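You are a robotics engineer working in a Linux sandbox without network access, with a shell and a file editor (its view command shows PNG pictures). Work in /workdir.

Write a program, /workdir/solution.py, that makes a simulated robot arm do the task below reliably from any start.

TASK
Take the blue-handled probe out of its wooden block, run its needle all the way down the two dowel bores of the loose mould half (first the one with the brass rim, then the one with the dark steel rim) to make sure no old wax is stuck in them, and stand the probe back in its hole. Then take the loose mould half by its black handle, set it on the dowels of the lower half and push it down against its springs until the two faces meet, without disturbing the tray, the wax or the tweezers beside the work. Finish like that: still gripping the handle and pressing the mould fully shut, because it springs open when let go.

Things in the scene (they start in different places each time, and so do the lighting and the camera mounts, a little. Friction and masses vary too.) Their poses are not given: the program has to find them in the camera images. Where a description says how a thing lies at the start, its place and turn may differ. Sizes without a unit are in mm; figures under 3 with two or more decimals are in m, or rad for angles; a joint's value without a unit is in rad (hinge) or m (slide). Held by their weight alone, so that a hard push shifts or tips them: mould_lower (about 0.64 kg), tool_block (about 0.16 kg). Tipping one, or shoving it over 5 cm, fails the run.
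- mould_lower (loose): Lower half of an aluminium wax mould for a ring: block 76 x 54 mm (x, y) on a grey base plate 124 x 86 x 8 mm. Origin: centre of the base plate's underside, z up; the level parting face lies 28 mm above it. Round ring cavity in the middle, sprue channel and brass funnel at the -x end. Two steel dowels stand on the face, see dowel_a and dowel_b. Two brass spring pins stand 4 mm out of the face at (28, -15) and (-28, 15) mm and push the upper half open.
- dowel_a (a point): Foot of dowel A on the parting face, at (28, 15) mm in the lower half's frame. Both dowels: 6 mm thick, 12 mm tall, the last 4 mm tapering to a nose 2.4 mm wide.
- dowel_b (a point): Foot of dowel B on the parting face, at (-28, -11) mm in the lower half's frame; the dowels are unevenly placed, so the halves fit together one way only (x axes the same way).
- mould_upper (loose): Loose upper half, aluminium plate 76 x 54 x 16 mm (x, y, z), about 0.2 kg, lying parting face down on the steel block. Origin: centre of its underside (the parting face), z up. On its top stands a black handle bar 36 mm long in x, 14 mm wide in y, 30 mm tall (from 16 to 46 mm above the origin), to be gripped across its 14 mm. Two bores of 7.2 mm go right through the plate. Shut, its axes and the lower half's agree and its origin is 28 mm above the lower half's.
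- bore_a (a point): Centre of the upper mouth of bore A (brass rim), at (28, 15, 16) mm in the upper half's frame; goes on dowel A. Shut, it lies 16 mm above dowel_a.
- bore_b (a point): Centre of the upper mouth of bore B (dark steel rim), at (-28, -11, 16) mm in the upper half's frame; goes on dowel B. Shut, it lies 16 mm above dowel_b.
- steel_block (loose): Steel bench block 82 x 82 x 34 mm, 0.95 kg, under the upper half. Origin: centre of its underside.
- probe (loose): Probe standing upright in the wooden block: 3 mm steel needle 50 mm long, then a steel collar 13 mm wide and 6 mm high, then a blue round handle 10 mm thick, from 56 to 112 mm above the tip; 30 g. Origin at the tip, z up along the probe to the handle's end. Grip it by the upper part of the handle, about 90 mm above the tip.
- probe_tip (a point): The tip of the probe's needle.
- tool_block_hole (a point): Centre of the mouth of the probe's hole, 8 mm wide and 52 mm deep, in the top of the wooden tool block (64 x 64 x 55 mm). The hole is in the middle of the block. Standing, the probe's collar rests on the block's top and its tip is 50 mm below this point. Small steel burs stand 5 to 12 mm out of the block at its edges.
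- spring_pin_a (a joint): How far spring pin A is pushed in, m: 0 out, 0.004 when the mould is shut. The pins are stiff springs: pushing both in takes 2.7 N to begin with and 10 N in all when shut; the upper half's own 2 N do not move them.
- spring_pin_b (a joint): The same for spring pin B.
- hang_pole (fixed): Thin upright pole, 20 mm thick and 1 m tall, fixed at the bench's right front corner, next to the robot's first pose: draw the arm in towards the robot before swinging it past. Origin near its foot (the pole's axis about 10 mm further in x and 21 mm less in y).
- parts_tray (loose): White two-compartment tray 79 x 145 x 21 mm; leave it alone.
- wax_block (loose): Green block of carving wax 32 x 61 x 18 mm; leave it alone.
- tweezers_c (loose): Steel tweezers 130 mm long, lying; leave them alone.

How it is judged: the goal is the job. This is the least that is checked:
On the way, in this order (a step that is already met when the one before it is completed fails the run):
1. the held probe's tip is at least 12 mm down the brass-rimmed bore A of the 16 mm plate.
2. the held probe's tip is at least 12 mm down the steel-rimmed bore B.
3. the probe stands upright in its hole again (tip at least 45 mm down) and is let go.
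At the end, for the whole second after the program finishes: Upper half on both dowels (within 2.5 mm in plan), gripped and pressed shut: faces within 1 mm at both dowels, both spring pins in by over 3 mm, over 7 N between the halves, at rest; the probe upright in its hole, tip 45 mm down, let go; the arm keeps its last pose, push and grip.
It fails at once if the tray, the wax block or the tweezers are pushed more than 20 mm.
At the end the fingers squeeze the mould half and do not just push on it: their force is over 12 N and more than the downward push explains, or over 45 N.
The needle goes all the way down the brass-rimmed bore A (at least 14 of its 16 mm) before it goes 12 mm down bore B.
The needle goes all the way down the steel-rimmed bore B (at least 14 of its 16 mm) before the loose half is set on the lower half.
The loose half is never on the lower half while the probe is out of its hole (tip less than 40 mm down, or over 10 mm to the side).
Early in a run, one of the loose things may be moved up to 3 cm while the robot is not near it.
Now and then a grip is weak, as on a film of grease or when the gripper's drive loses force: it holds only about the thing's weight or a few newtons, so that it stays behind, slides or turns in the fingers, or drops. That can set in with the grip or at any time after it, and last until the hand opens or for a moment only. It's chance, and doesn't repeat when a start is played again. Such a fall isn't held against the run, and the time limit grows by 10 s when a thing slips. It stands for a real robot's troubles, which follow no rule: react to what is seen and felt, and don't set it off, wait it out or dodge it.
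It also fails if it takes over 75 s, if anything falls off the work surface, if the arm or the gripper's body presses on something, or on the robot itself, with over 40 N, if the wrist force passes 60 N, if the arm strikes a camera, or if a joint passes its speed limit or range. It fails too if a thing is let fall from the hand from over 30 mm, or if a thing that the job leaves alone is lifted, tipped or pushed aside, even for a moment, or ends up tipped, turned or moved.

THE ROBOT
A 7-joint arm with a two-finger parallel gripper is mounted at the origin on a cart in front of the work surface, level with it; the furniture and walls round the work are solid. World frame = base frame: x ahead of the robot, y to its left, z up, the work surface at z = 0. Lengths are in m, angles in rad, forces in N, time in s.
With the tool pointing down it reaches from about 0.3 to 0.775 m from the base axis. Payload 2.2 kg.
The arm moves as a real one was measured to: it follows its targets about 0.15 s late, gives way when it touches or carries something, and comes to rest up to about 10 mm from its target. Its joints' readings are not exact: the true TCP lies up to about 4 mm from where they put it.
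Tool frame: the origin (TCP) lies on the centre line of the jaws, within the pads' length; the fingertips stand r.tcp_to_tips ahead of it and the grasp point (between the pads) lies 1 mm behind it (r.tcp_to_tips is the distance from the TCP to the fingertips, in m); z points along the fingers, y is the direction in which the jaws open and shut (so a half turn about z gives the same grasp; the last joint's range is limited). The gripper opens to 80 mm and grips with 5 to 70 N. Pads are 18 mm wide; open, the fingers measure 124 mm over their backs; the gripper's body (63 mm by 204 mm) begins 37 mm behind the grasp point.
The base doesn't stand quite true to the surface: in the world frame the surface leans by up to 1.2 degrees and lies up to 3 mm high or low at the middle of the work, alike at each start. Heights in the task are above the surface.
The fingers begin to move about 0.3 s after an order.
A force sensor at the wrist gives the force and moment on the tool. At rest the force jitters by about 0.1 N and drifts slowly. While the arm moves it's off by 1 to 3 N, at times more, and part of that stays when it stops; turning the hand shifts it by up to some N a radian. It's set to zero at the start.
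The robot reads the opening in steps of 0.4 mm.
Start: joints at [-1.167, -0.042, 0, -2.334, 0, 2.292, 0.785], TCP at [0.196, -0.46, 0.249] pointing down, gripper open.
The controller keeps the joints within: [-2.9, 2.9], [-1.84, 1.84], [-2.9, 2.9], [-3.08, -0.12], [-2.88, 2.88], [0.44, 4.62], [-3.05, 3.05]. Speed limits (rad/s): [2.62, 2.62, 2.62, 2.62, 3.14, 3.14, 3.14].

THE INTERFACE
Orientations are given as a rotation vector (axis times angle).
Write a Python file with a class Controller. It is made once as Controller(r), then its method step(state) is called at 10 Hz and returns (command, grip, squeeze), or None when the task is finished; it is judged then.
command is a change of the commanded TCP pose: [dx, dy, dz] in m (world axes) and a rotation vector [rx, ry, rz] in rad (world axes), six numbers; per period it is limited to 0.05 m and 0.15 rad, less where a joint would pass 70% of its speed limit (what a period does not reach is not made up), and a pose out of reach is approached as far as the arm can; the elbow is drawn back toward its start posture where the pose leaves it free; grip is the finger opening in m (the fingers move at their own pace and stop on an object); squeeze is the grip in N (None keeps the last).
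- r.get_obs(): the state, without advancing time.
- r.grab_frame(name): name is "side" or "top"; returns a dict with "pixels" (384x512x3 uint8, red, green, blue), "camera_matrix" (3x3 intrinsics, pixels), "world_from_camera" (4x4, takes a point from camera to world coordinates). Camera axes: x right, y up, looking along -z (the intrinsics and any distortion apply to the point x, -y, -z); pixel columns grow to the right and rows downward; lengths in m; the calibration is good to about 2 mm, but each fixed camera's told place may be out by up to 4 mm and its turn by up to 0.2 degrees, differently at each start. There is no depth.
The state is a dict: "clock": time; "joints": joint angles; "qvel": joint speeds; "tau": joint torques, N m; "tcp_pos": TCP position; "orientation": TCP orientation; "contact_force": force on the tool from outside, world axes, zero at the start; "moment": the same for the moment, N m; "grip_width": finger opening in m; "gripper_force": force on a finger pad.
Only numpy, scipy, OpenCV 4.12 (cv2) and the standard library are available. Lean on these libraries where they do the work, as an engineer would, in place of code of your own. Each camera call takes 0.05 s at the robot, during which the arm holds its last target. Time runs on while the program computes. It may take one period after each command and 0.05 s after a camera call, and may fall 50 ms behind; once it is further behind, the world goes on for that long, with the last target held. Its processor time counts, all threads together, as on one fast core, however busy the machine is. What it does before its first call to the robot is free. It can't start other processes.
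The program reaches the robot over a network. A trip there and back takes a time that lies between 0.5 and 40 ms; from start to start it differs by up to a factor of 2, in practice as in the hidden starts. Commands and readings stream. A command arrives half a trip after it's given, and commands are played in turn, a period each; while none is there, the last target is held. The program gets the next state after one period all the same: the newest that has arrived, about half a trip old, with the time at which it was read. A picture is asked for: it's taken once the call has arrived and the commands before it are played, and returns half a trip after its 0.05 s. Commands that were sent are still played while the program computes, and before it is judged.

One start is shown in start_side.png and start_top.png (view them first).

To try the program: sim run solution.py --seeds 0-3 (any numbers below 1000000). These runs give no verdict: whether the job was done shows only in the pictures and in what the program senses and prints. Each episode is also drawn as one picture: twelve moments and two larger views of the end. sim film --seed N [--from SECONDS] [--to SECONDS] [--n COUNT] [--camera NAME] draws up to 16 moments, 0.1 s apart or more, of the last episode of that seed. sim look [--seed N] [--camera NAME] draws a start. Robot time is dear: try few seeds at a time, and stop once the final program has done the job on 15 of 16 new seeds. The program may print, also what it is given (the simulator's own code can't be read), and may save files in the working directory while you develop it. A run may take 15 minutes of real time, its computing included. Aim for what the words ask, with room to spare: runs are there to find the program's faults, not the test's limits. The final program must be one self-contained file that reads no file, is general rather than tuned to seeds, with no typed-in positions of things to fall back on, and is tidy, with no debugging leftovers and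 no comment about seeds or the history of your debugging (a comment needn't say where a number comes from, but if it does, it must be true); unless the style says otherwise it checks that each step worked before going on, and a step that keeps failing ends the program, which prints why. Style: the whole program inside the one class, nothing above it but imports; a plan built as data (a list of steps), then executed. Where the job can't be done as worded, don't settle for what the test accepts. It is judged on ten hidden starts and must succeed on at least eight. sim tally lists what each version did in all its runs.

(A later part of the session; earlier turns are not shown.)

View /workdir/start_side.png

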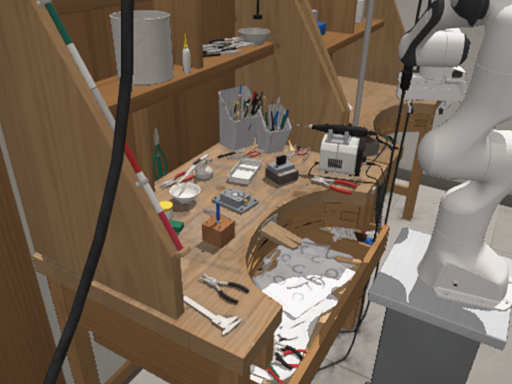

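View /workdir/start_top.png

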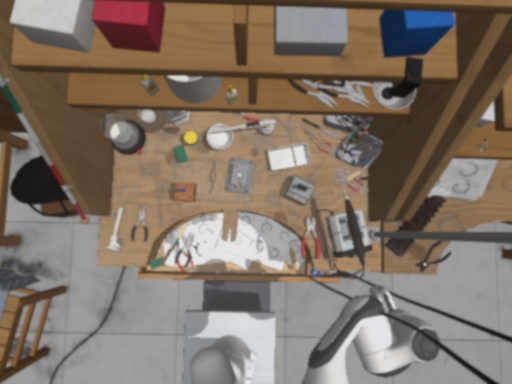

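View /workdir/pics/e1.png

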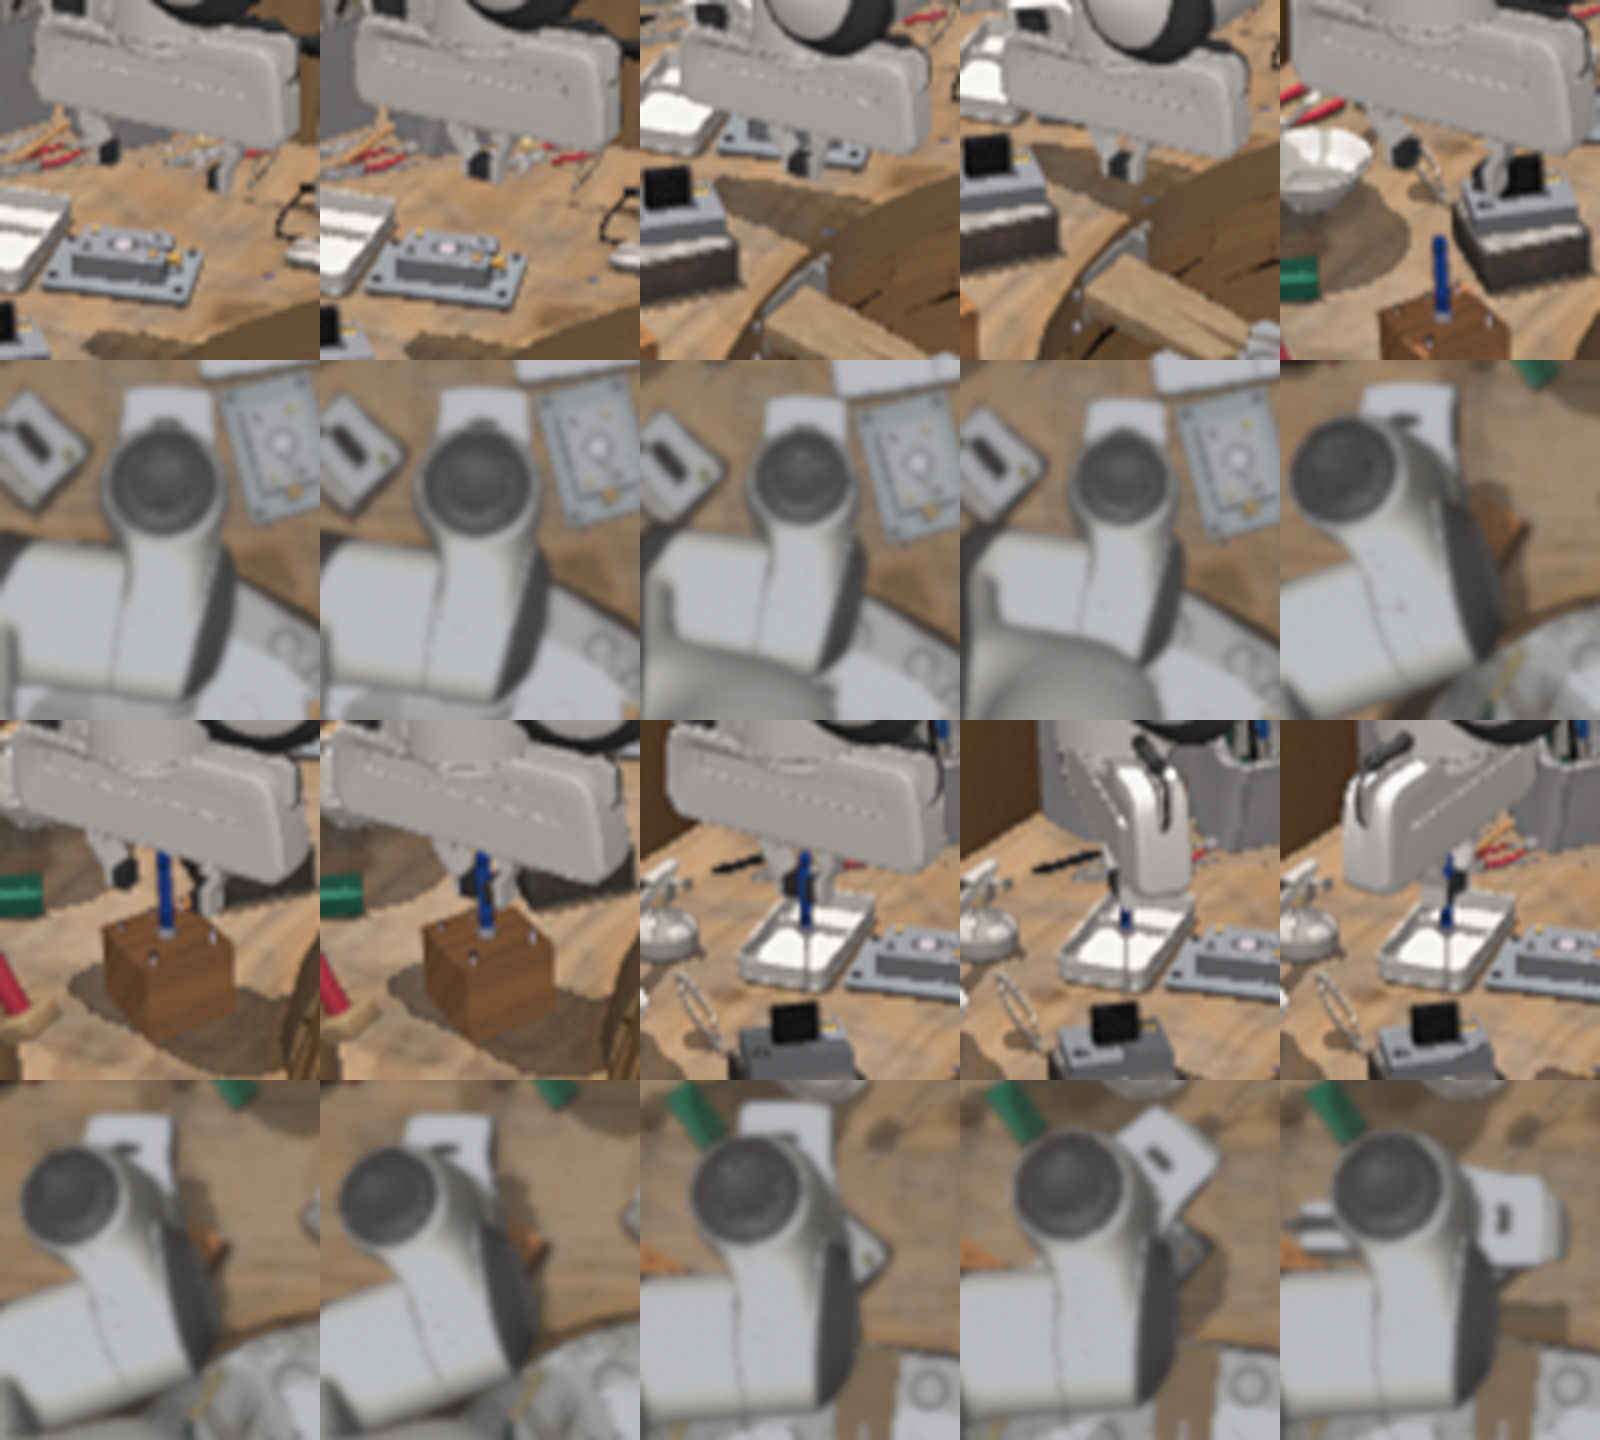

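```bash
cd /workdir; cat > dev/kin.py <<'E'
import numpy as np
from scipy.spatial.transform import Rotation as Rot
DH=[(0,.333,0),(0,0,-1),(0,.316,1),(.0825,0,1),(-.0825,.384,-1),(0,0,1),(.088,0,1)]
def fk(q,L=.2104):
    T=np.eye(4);ax=[];o=[]
    for (a,d,k),t in zip(DH,q):
        ca,sa=1-abs(k),k;c,s=np.cos(t),np.sin(t)
        T=T@np.array([[c,-s,0,a],[s*ca,c*ca,-sa,-sa*d],[s*sa,c*sa,ca,ca*d],[0,0,0,1]]);ax.append(T[:3,2]);o.append(T[:3,3])
    h=.5**.5;T=T@np.array([[h,h,0,0],[-h,h,0,0],[0,0,1,L],[0,0,0,1]])
    return T,np.vstack([np.cross(ax,T[:3,3]-np.array(o)).T,np.array(ax).T])
def err(p,R,T):return np.r_[p-T[:3,3],Rot.from_matrix(R@T[:3,:3].T).as_rotvec()]
E
cat > dev/p2.py <<'E'
import pickle
from kin import *
import matplotlib
E
python3 -c "import matplotlib" ; cat > dev/p2.py <<'E'
import pickle
from kin import *
np.set_printoptions(precision=1,suppress=True,linewidth=200,floatmode='fixed')
log,fr=pickle.load(open('data/exp1.pkl','rb'))
for i in(0,100,300):
    s=log[i][1];print(err(s['tcp_pos'],Rot.from_rotvec(s['orientation']).as_matrix(),fk(s['joints'])[0])*1e3)
for i,(t,s,p,R) in enumerate(log):
    if i<3 or i%3:continue
    T,J=fk(s['joints']);_,_,p,R=log[i-3]
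    e=err(p,Rot.from_rotvec(R).as_matrix(),T);k=[0,1,3,4,5,6]
    print(t,'%.1f'%s['clock'],s['joints']*1e3,np.linalg.solve(J[:,k],e)*1e3,s['tau'][[0,2,4,6]])
E
python3 dev/p2.py
```

```text
[-0.0  0.0 -0.8 -0.0  0.0 -0.0]
[-0.0 -0.0 -0.8 -0.0 -0.0 -0.0]
[-0.0 -0.0 -0.8 -0.0 -0.0 -0.0]
swing 0.5 [-1165.0   -42.7     3.9 -2340.0    -0.0  2292.3   781.0] [ 0.1 -6.3 -6.2  0.2  2.6 -6.0] [ 2.3  2.1  0.4 -0.5]
swing 0.8 [-1115.7   -99.9    43.7 -2406.5     0.0  2292.2   689.0] [ -8.9 -41.4 -33.6   7.7   4.9 -41.4] [ 1.4  1.0  1.1 -0.5]
swing 1.1 [-1014.3  -238.1    95.9 -2528.3    11.8  2282.4   521.7] [-13.9 -36.9 -29.5  22.2   0.8 -66.6] [ 0.8 -0.4  1.4 -0.4]
swing 1.4 [ -893.6  -347.1   132.4 -2611.4    37.4  2264.7   362.4] [ -9.9 -28.5 -19.2  25.3  -7.3 -66.4] [-0.0 -1.7  1.5 -0.4]
swing 1.7 [ -828.2  -390.1   137.4 -2641.6    43.7  2259.0   279.5] [ -3.4 -19.2  -9.4  26.5 -14.5 -43.5] [ 0.2 -2.6  1.3 -0.4]
swing 2.0 [ -779.1  -386.5   137.4 -2646.7    43.7  2259.1   195.4] [ -1.0   7.9  -1.0  22.3  12.5 -35.8] [ 1.7 -0.6  1.3 -0.5]
swing 2.3 [ -660.0  -316.0   144.9 -2639.7    43.7  2321.9    14.7] [ -5.7  29.4  16.6  12.7  17.1 -53.8] [ 1.2 -0.3  0.9 -0.5]
swing 2.6 [ -541.4  -176.7   167.5 -2577.5    43.7  2401.6  -250.9] [ -6.8  33.4  21.2  -7.8  13.0 -57.9] [ 0.9 -0.0 -0.3 -0.5]
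swing 2.9 [ -450.3   -16.1   193.5 -2475.8    21.9  2457.1  -534.3] [ -5.4  32.1  22.9 -26.6  11.4 -50.0] [ 0.6  0.5 -0.6 -0.4]
swing 3.2 [ -393.2   118.5   211.2 -2370.6   -21.1  2478.4  -760.4] [ -1.7  25.8  20.2 -28.6  12.4 -39.4] [ 0.2  1.1 -0.6 -0.4]
swing 3.5 [ -368.2   181.2   212.3 -2314.9   -39.8  2479.4  -872.4] [  1.1  15.1  11.0 -28.3  15.2 -16.7] [ 0.2  0.0 -0.5 -0.3]
swing 3.8 [ -358.6   183.3   201.6 -2311.7   -39.8  2479.4  -891.2] [  2.3  12.4   7.7 -24.5  15.5  -0.5] [ 0.8  0.3 -0.3 -0.4]
swing 4.1 [ -338.8   183.3   182.5 -2311.4   -39.8  2479.4  -893.4] [  1.8  11.7   7.3 -18.4  15.7  -2.7] [ 0.6  0.1 -0.0 -0.4]
swing 4.4 [ -321.3   183.3   164.9 -2310.9   -39.8  2479.4  -895.0] [  2.1  11.1   6.8 -12.7  15.9  -5.1] [ 0.7  0.0  0.2 -0.4]
swing 4.7 [ -305.6   183.3   149.3 -2310.6   -39.8  2479.4  -896.2] [ 2.1 10.6  6.4 -7.7 16.0 -7.4] [ 0.7 -0.1  0.4 -0.4]
steps 5.1 [ -289.1   183.3   133.1 -2309.7   -39.8  2479.4  -897.2] [ 2.0 10.1  5.5 -2.6 16.2 -9.9] [ 0.8 -0.1  0.6 -0.4]
steps 5.4 [ -278.3   183.3   122.8 -2306.9   -39.8  2479.4  -897.5] [  2.3  14.6   9.6  -0.2  14.0 -10.9] [ 0.6 -0.2  0.8 -0.4]
steps 5.7 [ -267.1   183.3   111.7 -2306.4   -39.8  2479.4  -898.2] [  2.3  14.4   9.1   3.4  14.1 -12.7] [ 0.7 -0.2  0.9 -0.4]
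steps 6.0 [ -256.6   185.1   101.8 -2302.7   -39.8  2479.4  -898.4] [  2.3  17.2  12.3   6.0  11.9 -13.7] [ 0.6 -0.3  1.0 -0.4]
steps 6.3 [ -247.9   185.3    92.9 -2302.5   -39.8  2479.4  -899.3] [  2.6  16.7  12.2   8.9  12.0 -14.9] [ 0.6 -0.4  1.2 -0.4]
steps 6.6 [ -240.5   185.3    84.9 -2302.5   -39.8  2479.4  -900.5] [  2.6  11.8   5.1  12.0  14.3 -16.4] [ 0.7 -0.4  1.3 -0.4]
steps 6.9 [ -233.4   185.3    77.9 -2302.5   -38.6  2479.4  -901.7] [  2.6  11.7   5.1  13.1  14.3 -16.8] [ 0.6 -0.5  1.3 -0.4]
steps 7.2 [ -227.6   185.3    71.5 -2302.5   -36.4  2479.4  -903.9] [  2.6   6.8  -1.9  13.4  16.6 -17.0] [ 0.7 -0.4  1.3 -0.4]
steps 7.5 [ -221.6   185.3    66.4 -2302.6   -34.6  2479.4  -904.8] [  1.8   6.7  -1.9  13.3  16.6 -17.3] [ 1.1 -0.1  1.3 -0.3]
steps 7.8 [ -214.0   185.3    62.4 -2302.8   -32.8  2479.4  -904.8] [  2.0   5.9  -2.6  12.8  16.9 -14.5] [ 0.6 -0.5  1.3 -0.3]
steps 8.1 [ -209.7   185.3    58.1 -2302.9   -31.6  2479.4  -904.8] [  2.0   5.9  -2.6  13.0  16.9 -15.4] [ 1.1 -0.1  1.3 -0.3]
steps 8.4 [ -202.9   185.4    55.0 -2303.2   -30.1  2479.4  -904.8] [  2.2   5.1  -3.3  12.5  17.3 -12.4] [ 0.6 -0.6  1.3 -0.3]
steps 8.7 [ -199.9   185.3    50.8 -2303.2   -29.3  2479.4  -904.8] [  3.4   5.1  -3.3  13.1  17.3 -13.4] [ 0.2 -1.0  1.3 -0.4]
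steps 9.0 [ -198.9   185.3    46.4 -2303.2   -28.6  2479.4  -906.2] [  3.1   5.8  -2.3  13.6  17.0 -16.6] [ 0.7 -0.5  1.3 -0.4]
steps 9.3 [ -195.8   185.3    43.4 -2303.2   -27.8  2479.4  -907.0] [  3.1   5.7  -2.3  13.7  17.0 -16.5] [ 0.2 -1.0  1.3 -0.4]
steps 9.6 [ -195.5   185.3    39.4 -2303.2   -26.5  2479.4  -911.2] [  3.0   6.4  -1.2  13.7  16.7 -16.9] [ 0.7 -0.6  1.3 -0.4]
steps 9.9 [ -193.3   185.3    37.8 -2303.2   -25.9  2479.4  -911.3] [  2.4   6.4  -1.2  13.7  16.7 -17.2] [ 0.7 -0.6  1.3 -0.4]
steps 10.2 [ -191.6   185.3    35.9 -2303.2   -25.3  2479.4  -911.7] [  2.6   2.3  -0.6  14.0  11.9 -17.5] [ 0.6 -0.6  1.3 -0.4]
steps 10.5 [ -189.8   185.3    34.2 -2303.2   -24.8  2479.4  -912.1] [  2.6   2.3  -0.6  14.0  11.9 -17.5] [ 0.6 -0.6  1.3 -0.4]
steps 10.8 [ -188.4   185.3    32.8 -2302.9   -24.3  2479.4  -912.4] [  2.6  -1.9  -0.2  14.4   7.1 -17.7] [ 0.7 -0.7  1.3 -0.4]
steps 11.1 [ -187.0   185.3    31.4 -2302.9   -23.9  2479.4  -912.7] [  2.7  -1.9  -0.2  14.4   7.2 -17.8] [ 0.7 -0.7  1.3 -0.4]
steps 11.4 [ -185.7   185.3    30.1 -2302.9   -23.6  2479.4  -912.9] [  2.6   2.2  -0.9  14.1  11.9 -17.5] [ 0.7 -0.7  1.3 -0.4]
steps 11.7 [ -184.6   185.3    29.1 -2302.9   -23.3  2479.4  -913.2] [  2.6   2.2  -0.9  14.1  11.9 -17.5] [ 0.7 -0.7  1.3 -0.4]
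steps 12.0 [ -183.6   185.3    28.1 -2302.9   -23.0  2479.4  -913.4] [  2.5   6.4  -1.6  13.8  16.7 -17.3] [ 0.7 -0.7  1.3 -0.4]
ramp 12.5 [ -182.6   185.3    27.1 -2302.9   -22.7  2479.4  -913.6] [  2.5   6.3  -1.6  13.8  16.7 -17.3] [ 0.7 -0.7  1.3 -0.4]
ramp 12.8 [ -181.4   185.3    26.8 -2302.8   -22.4  2479.4  -913.6] [  2.5  13.5   8.8  13.4  13.4 -16.4] [ 0.7 -0.7  1.3 -0.3]
ramp 13.1 [ -180.1   187.5    26.3 -2297.3   -22.2  2479.4  -913.6] [  2.6  18.5  13.8  13.1  10.0 -15.5] [ 0.7 -0.7  1.3 -0.3]
ramp 13.4 [ -178.9   195.4    25.9 -2287.4   -22.0  2479.4  -913.6] [  2.7  17.7  14.6  12.9   6.5 -14.7] [ 0.7 -0.7  1.3 -0.3]
ramp 13.7 [ -177.8   202.2    25.5 -2278.5   -21.7  2479.4  -913.6] [  2.9  18.0  16.4  12.6   2.9 -13.8] [ 0.6 -0.7  1.3 -0.3]
ramp 14.0 [ -177.7   202.8    24.5 -2278.4   -21.7  2479.4  -913.6] [  2.8  10.3   5.7  13.1   6.4 -15.0] [ 0.6 -0.7  1.3 -0.3]
ramp 14.3 [ -177.7   202.8    23.8 -2280.7   -21.7  2479.4  -913.5] [  2.7   3.2  -2.6  13.5   9.9 -16.2] [ 0.6 -0.7  1.3 -0.4]
ramp 14.6 [ -177.6   202.8    23.0 -2285.1   -21.7  2479.4  -913.6] [  2.6  -4.0  -8.8  13.9  13.3 -17.2] [ 0.6 -0.7  1.3 -0.4]
ramp 14.9 [ -177.5   202.8    22.4 -2289.1   -21.5  2479.4  -914.3] [  2.2 -11.1 -15.3  14.0  16.7 -17.7] [ 0.9 -0.4  1.3 -0.3]
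ramp 15.2 [ -172.3   202.8    22.4 -2289.7   -20.5  2479.4  -914.2] [  2.5 -12.2 -16.3  13.1  17.2 -12.1] [ 0.6 -0.5  1.3 -0.2]
ramp 15.5 [ -167.3   202.8    22.4 -2290.4   -19.7  2479.4  -914.2] [  3.2 -13.2 -17.2  12.4  17.7  -6.6] [ 0.7 -0.3  1.3 -0.1]
ramp 15.8 [ -162.1   202.8    22.4 -2291.0   -18.7  2479.4  -914.3] [  3.6 -14.2 -18.0  11.6  18.2  -1.0] [ 0.7 -0.2  1.3  0.1]
ramp 16.1 [ -157.4   202.8    22.4 -2291.5   -17.9  2479.4  -914.3] [  4.6 -15.2 -19.0  10.9  18.6   4.6] [ 0.2 -0.6  1.3  0.1]
ramp 16.4 [ -157.4   202.8    19.1 -2291.5   -17.9  2479.4  -914.3] [  2.4 -14.2 -17.5  11.7  18.1  -1.7] [-0.0 -0.7  1.3 -0.0]
ramp 16.7 [ -157.4   202.8    14.2 -2291.5   -17.8  2479.4  -914.2] [  1.6 -13.2 -16.1  13.1  17.7  -8.3] [-0.3 -0.7  1.2 -0.2]
ramp 17.0 [ -157.4   202.8     9.5 -2291.5   -17.8  2479.4  -914.2] [  0.7 -12.2 -14.5  14.5  17.2 -14.9] [-0.5 -0.8  1.2 -0.3]
down 17.3 [ -157.4   202.8     5.2 -2291.5   -17.8  2479.4  -914.7] [ -0.5 -11.2 -13.0  15.8  16.8 -21.0] [-0.6 -0.6  1.2 -0.4]
down 17.6 [ -157.4   212.4     5.0 -2296.0   -17.9  2489.7  -914.8] [  0.5  13.8  -0.9  15.1  33.5 -19.5] [-0.3 -0.3  1.2 -0.4]
down 17.9 [ -157.4   290.0     4.9 -2291.3   -17.8  2562.8  -914.8] [  2.6  21.2  18.5  14.5  21.2 -17.0] [ 0.2  0.2  1.1 -0.3]
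down 18.2 [ -157.4   392.8     5.0 -2254.1   -17.9  2628.9  -914.8] [  4.9  22.8  20.4  13.2  20.5 -13.6] [ 0.6  0.8  1.0 -0.3]
down 18.5 [ -156.1   484.2     5.0 -2210.9   -17.9  2676.2  -914.8] [  5.4  20.8  18.6  11.9  21.1 -10.7] [ 0.6  0.9  1.0 -0.2]
down 18.8 [ -155.5   526.3     4.9 -2184.7   -17.8  2692.4  -914.8] [ 5.5 16.6 12.1 11.2 23.0 -9.5] [ 0.6  0.9  1.0 -0.2]
down 19.1 [ -155.5   527.1     4.9 -2182.0   -17.8  2692.4  -914.8] [ 5.5 15.8  9.4 11.2 23.0 -9.5] [ 0.6  0.9  1.0 -0.2]
touch 19.6 [ -155.5   527.1     4.9 -2182.0   -17.8  2692.4  -914.8] [ 5.5 15.8  9.4 11.2 23.0 -9.5] [ 0.6  0.9  1.0 -0.2]
touch 19.9 [ -155.5   531.7     5.0 -2182.0   -17.9  2694.7  -914.8] [ 5.4 20.0 11.8 10.9 27.2 -9.3] [ 0.6  0.9  1.0 -0.2]
touch 20.2 [ -155.5   540.4     5.0 -2180.8   -17.8  2702.3  -914.8] [ 5.4 20.3 13.3 10.8 26.0 -9.2] [ 0.6  0.9  1.0 -0.2]
touch 20.5 [ -155.5   549.2     4.9 -2178.2   -17.8  2708.4  -914.8] [ 5.4 20.6 13.4 10.6 26.2 -9.0] [ 0.6  0.9  1.0 -0.2]
touch 20.8 [ -155.5   558.3     5.0 -2175.4   -17.8  2714.6  -914.8] [ 5.3 20.6 13.5 10.4 26.2 -8.9] [ 0.5  0.9  1.0 -0.2]
touch 21.1 [ -155.5   567.3     5.0 -2172.6   -17.9  2720.7  -914.8] [ 5.3 20.7 13.6 10.2 26.3 -8.7] [ 0.5  0.9  1.0 -0.2]
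touch 21.4 [ -155.5   576.3     5.0 -2169.7   -17.8  2726.7  -914.8] [ 5.3 20.8 13.7 10.0 26.4 -8.6] [ 0.5  0.9  0.9 -0.2]
touch 21.7 [ -155.5   585.4     4.9 -2166.6   -17.8  2732.6  -914.8] [ 5.2 20.9 13.8  9.8 26.5 -8.4] [ 0.5  0.9  0.9 -0.2]
touch 22.0 [ -155.5   594.5     5.0 -2163.5   -17.9  2738.5  -914.8] [ 5.2 21.0 13.9  9.6 26.6 -8.3] [ 0.5  0.9  0.9 -0.2]
touch 22.3 [ -155.5   602.0     4.9 -2160.8   -17.8  2743.5  -914.8] [ 5.2 22.7 14.5  9.4 27.6 -8.1] [ 0.5  0.9  0.9 -0.2]
touch 22.6 [ -155.5   602.1     4.9 -2160.8   -17.8  2743.5  -914.8] [ 5.1 31.9 17.7  9.0 33.6 -7.8] [ 0.5  1.0  0.9 -0.2]
touch 22.9 [ -155.5   602.2     5.0 -2160.8   -17.8  2743.5  -914.8] [ 5.0 41.0 20.9  8.6 39.6 -7.5] [ 0.5  1.0  0.9 -0.2]
touch 23.2 [ -155.5   602.4     5.0 -2160.8   -17.8  2743.5  -914.8] [ 5.0 50.0 24.1  8.3 45.7 -7.3] [ 0.5  1.0  0.9 -0.2]
touch 23.5 [ -155.5   602.4     5.0 -2160.8   -17.8  2743.5  -914.8] [ 5.0 53.1 25.2  8.1 47.7 -7.2] [ 0.5  1.0  0.9 -0.2]
up 24.0 [ -155.5   602.4     5.0 -2160.8   -17.8  2743.5  -914.8] [ 4.9 53.1 25.1  8.1 47.7 -7.1] [ 0.5  1.0  0.9 -0.2]
up 24.3 [ -154.0   600.9     5.0 -2158.3   -17.8  2743.5  -914.8] [ 7.6 14.3  7.7  9.7 22.3 -4.4] [ 1.5  2.0  0.9 -0.1]
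up 24.6 [ -135.4   490.4     5.6 -2160.0   -16.7  2673.8  -914.4] [  5.1 -33.9 -37.6  11.3 -19.9   9.3] [0.6 1.3 1.2 0.4]
up 24.9 [ -118.1   299.1     8.8 -2184.3   -15.4  2504.7  -899.8] [  4.6 -14.4 -26.6  10.9  -9.2  13.7] [0.5 0.9 1.3 0.4]
probe 25.2 [ -108.2   195.0    11.0 -2185.5   -14.6  2398.0  -888.1] [  5.6  -7.0  -8.7  11.5 -15.9  14.0] [0.3 0.6 1.3 0.4]
probe 25.5 [  -93.7   186.7    21.8 -2192.9   -14.3  2386.9  -863.9] [ 3.8 -6.0 -3.7  8.6 -9.8 14.9] [2.8 2.8 1.2 0.4]
probe 25.8 [  -26.3   186.7    61.9 -2202.7   -14.3  2387.0  -761.0] [-6.2  2.1 -2.2 -2.7  6.4 17.1] [1.5 1.9 0.7 0.4]
probe 26.1 [   66.6   203.0   104.3 -2199.0   -14.3  2388.7  -624.5] [ -8.1  19.3  14.3 -19.5  17.1  25.1] [ 0.9  1.7 -0.1  0.4]
probe 26.4 [  159.9   251.8   129.7 -2152.7   -19.0  2392.2  -499.0] [ -4.9  24.4  20.9 -33.1  13.2  32.7] [ 0.3  1.5 -0.5  0.3]
probe 26.7 [  220.0   296.1   132.8 -2105.9   -29.0  2392.2  -426.1] [  0.9  21.1  21.1 -31.8   6.6  33.4] [-0.8  0.2 -0.5  0.3]
probe 27.0 [  224.4   303.5   129.1 -2097.1   -29.4  2392.2  -420.0] [  5.5  16.9  16.5 -30.3   5.9  31.8] [ 1.3  0.9 -0.3  0.3]
probe 27.5 [  236.5   303.6   117.3 -2096.9   -29.4  2392.2  -419.9] [  4.9  16.4  16.3 -24.8   5.9  28.0] [ 0.9  0.5 -0.0  0.3]
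probe 27.8 [  247.1   330.9   105.9 -2096.9   -29.4  2408.1  -420.0] [  4.9  18.1  11.2 -25.3  24.4  28.1] [ 0.9  0.5 -0.1  0.3]
probe 28.1 [  260.2   400.9    91.3 -2096.9   -29.4  2473.9  -419.9] [  4.6  10.6   7.5 -30.3  24.9  31.5] [ 0.9  0.7 -0.3  0.3]
probe 28.4 [  271.3   448.7    79.4 -2096.9   -29.4  2523.9  -419.9] [  4.1  12.9  10.0 -32.5  22.8  32.9] [ 0.9  0.8 -0.2  0.3]
probe 28.7 [  278.6   452.9    72.3 -2096.0   -29.4  2530.6  -419.9] [  3.9  13.0   9.6 -27.9  20.2  29.9] [0.9 0.6 0.0 0.2]
probe 29.0 [  285.8   454.0    66.2 -2090.2   -29.4  2530.6  -419.9] [  4.1  21.6  17.9 -24.0  16.0  28.2] [0.9 0.6 0.2 0.2]
probe 29.3 [  293.0   467.2    60.5 -2075.7   -29.4  2530.6  -419.9] [  4.2  21.8  20.0 -20.6  12.9  27.1] [0.9 0.5 0.4 0.3]
close 29.8 [  299.9   474.1    53.9 -2069.9   -29.3  2530.6  -419.9] [  4.2  19.2  17.0 -15.6  14.7  24.1] [0.8 0.4 0.5 0.2]
close 30.1 [  302.2   474.1    51.5 -2069.9   -29.4  2530.6  -419.9] [  4.4  18.0  15.5 -13.5  15.0  22.8] [0.9 0.4 0.7 0.2]
close 30.4 [  305.9   474.1    47.9 -2069.9   -29.4  2530.6  -419.9] [  4.3  17.9  15.5 -10.5  15.0  20.8] [0.9 0.4 0.8 0.2]
close 30.6 [  309.1   474.1    44.8 -2069.8   -29.4  2530.6  -419.9] [ 4.2 17.8 15.5 -8.0 15.0 19.1] [0.8 0.3 0.9 0.2]
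close 30.9 [  311.9   474.1    42.0 -2069.7   -29.4  2530.6  -419.9] [ 4.3 17.7 15.3 -5.7 15.0 17.5] [0.8 0.2 1.0 0.2]
lift 31.4 [  314.8   474.1    39.1 -2069.4   -29.4  2530.6  -419.9] [ 4.2 17.7 15.1 -3.3 15.0 15.9] [0.9 0.2 1.1 0.2]
lift 31.7 [  315.9   471.3    38.0 -2058.4   -29.4  2530.6  -419.9] [ 4.5 -5.7  1.6 -0.1 -8.7 13.7] [0.9 0.2 1.2 0.2]
lift 32.0 [  317.1   420.8    37.2 -2056.7   -28.7  2494.5  -419.9] [  4.8 -10.4  -1.4   4.8 -26.5  10.0] [0.9 0.1 1.3 0.1]
lift 32.3 [  318.9   363.7    36.0 -2056.6   -26.1  2438.8  -419.9] [  4.6  -4.8   3.2   7.1 -26.9   6.7] [ 0.9 -0.0  1.3  0.1]
lift 32.6 [  320.4   340.7    34.0 -2056.3   -24.8  2413.4  -419.9] [  5.3  -4.1   6.9   8.4 -27.7   4.8] [ 0.1 -0.7  1.3 -0.0]
lift 32.9 [  313.1   335.4     0.1 -2059.5   -22.7  2406.4  -444.9] [  4.7 -19.6 -12.8  23.1 -18.1 -22.4] [-3.1 -1.9  1.4 -0.4]
lift 33.2 [  248.1   300.8   -35.0 -2090.0   -11.5  2400.6  -545.3] [ 11.7 -21.5 -18.1  25.9 -13.4 -23.9] [-1.2 -0.9  1.3 -0.4]
lift 33.5 [  180.3   273.5   -60.2 -2109.9    -1.5  2393.9  -645.0] [  9.6 -17.7 -13.5  23.9 -15.2 -24.4] [-0.4 -0.4  1.3 -0.3]
lift 33.8 [  148.1   266.2   -65.6 -2112.5     2.9  2389.3  -689.6] [  3.7 -16.8 -11.1  20.8 -16.8 -24.0] [-0.0  0.4  1.3 -0.4]
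lift 34.1 [  148.1   266.2   -65.1 -2113.0     2.8  2389.3  -690.3] [  3.2 -16.8 -10.6  20.7 -16.8 -23.1] [-0.5  0.5  1.2 -0.4]
lift 34.6 [  148.1   266.2   -64.3 -2113.0     5.7  2389.3  -682.1] [  2.4 -16.7 -10.6  17.4 -16.9  -9.4] [-1.1 -0.3  1.3  0.5]
lift 34.9 [  148.1   266.2   -64.6 -2113.0    11.8  2389.3  -478.9] [  2.6 -16.7 -10.4  10.9 -17.2  37.1] [ 0.2 -1.4  1.4  0.5]
lift 35.2 [  159.3   266.2   -78.3 -2113.4    18.4  2389.3  -169.2] [  4.9 -16.4 -10.0   9.1 -17.4  56.9] [ 0.8 -1.2  1.4  0.4]
lift 35.5 [  170.3   266.2   -88.3 -2113.6    20.5  2389.3    13.8] [  3.6 -16.2  -9.7  10.7 -17.4  37.6] [ 0.5 -1.3  1.3  0.3]
lift 35.8 [  170.3   266.2   -88.3 -2113.7    20.5  2389.3    36.9] [  3.6 -16.3  -9.8  10.9 -17.2  14.3] [-0.0 -0.8  1.2  0.4]
lift 36.3 [  170.4   266.2   -88.3 -2113.7    20.5  2389.3    67.4] [  3.6 -16.3  -9.8  10.9 -17.2   6.2] [-0.2 -0.7  1.3  0.5]
lift 36.6 [  171.1   266.2   -89.4 -2113.8    20.8  2389.3   292.7] [  4.0 -16.2  -9.5  10.8 -17.4  40.0] [ 0.8 -1.5  1.4  0.5]
lift 36.9 [  191.1   266.2  -109.8 -2114.4    26.3  2389.3   617.7] [  4.0 -15.6  -8.8  12.4 -17.8  55.6] [ 0.6 -1.6  1.4  0.4]
lift 37.2 [  200.1   266.2  -118.4 -2114.8    27.9  2389.3   808.0] [  3.4 -15.4  -8.4  14.1 -17.7  35.9] [ 0.4 -1.4  1.3  0.3]
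Traceback (most recent call last):
  File "<string>", line 1, in <module>
    import matplotlib
ModuleNotFoundError: No module named 'matplotlib'
```

```bash
cd /workdir; sed -i 's/L=.2104/L=.2096/' dev/kin.py; cat > dev/p3.py <<'E'
import pickle
from kin import *
from scipy.optimize import least_squares
np.set_printoptions(precision=2,suppress=True,linewidth=200,floatmode='fixed')
log,fr=pickle.load(open('data/exp1.pkl','rb'))
q0=np.array([-1.167,-.042,0,-2.334,0,2.292,.785])
def targets(al,mode):
    q=log[0][1]['joints'].copy();out=[]
    for t,s,p,R in log:
        Rm=Rot.from_rotvec(R).as_matrix()
        T,J=fk(q);N=np.eye(7)-np.linalg.pinv(J)@J
        d=q0-q
        if mode==1:d=d*[0,0,1,0,0,0,0]
        q=q+al*N@d
        for k in range(4):
            T,J=fk(q);q=q+np.linalg.pinv(J)@err(p,Rm,T)
        out.append(q)
    return np.array(out)
Q=np.array([s['joints'] for _,s,_,_ in log]);V=np.array([s['qvel'] for _,s,_,_ in log]);TAU=np.array([s['tau'] for _,s,_,_ in log])
if __name__=='__main__':
  for mode in(0,1):
    for al in(.03,.05,.07,.1,.13,.16):
        Qt=targets(al,mode);print(mode,al,np.std(Qt[:-3,2]-Q[3:,2])*1e3,(Qt[:-3,2]-Q[3:,2])[[40,60,80,120,200,280,310,350]]*1e3)
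E
python3 dev/p3.py
```

```text
0 0.03 192.86750474216703 [297.82 468.22 560.22 631.04 465.06 574.96 707.97 624.46]
0 0.05 190.42841815353682 [352.78 531.81 611.05 654.73 477.79 565.94 702.45 624.62]
0 0.07 188.2530734372814 [395.65 566.70 630.90 659.47 483.35 562.13 701.02 625.85]
0 0.1 185.7392920446785 [442.17 591.82 640.33 660.68 486.91 560.31 700.27 627.36]
0 0.13 183.91980295792595 [473.19 601.94 642.42 661.09 488.21 559.81 699.85 628.48]
0 0.16 182.56117279433738 [493.74 605.99 642.79 661.48 488.72 559.57 699.53 629.36]
1 0.03 31.550337903334952 [ 87.47 102.52  92.55  54.65  15.80  48.64  61.64 -34.03]
1 0.05 16.96942437989454 [ 37.75  39.27  28.18   3.88  -0.69  15.81  21.29 -39.56]
1 0.07 8.625629419215228 [ -1.29  -2.45  -7.20 -15.26  -4.14  -2.11   1.36 -29.01]
1 0.1 13.715629521087127 [-44.89 -40.07 -32.83 -24.09  -4.96 -20.32 -14.70  -9.17]
1 0.13 22.09756627281498 [-75.61 -60.38 -43.36 -26.07  -5.02 -32.60 -22.56   8.33]
1 0.16 28.720904108212164 [-97.48 -71.42 -47.75 -26.49  -5.00 -40.95 -26.42  22.26]
```

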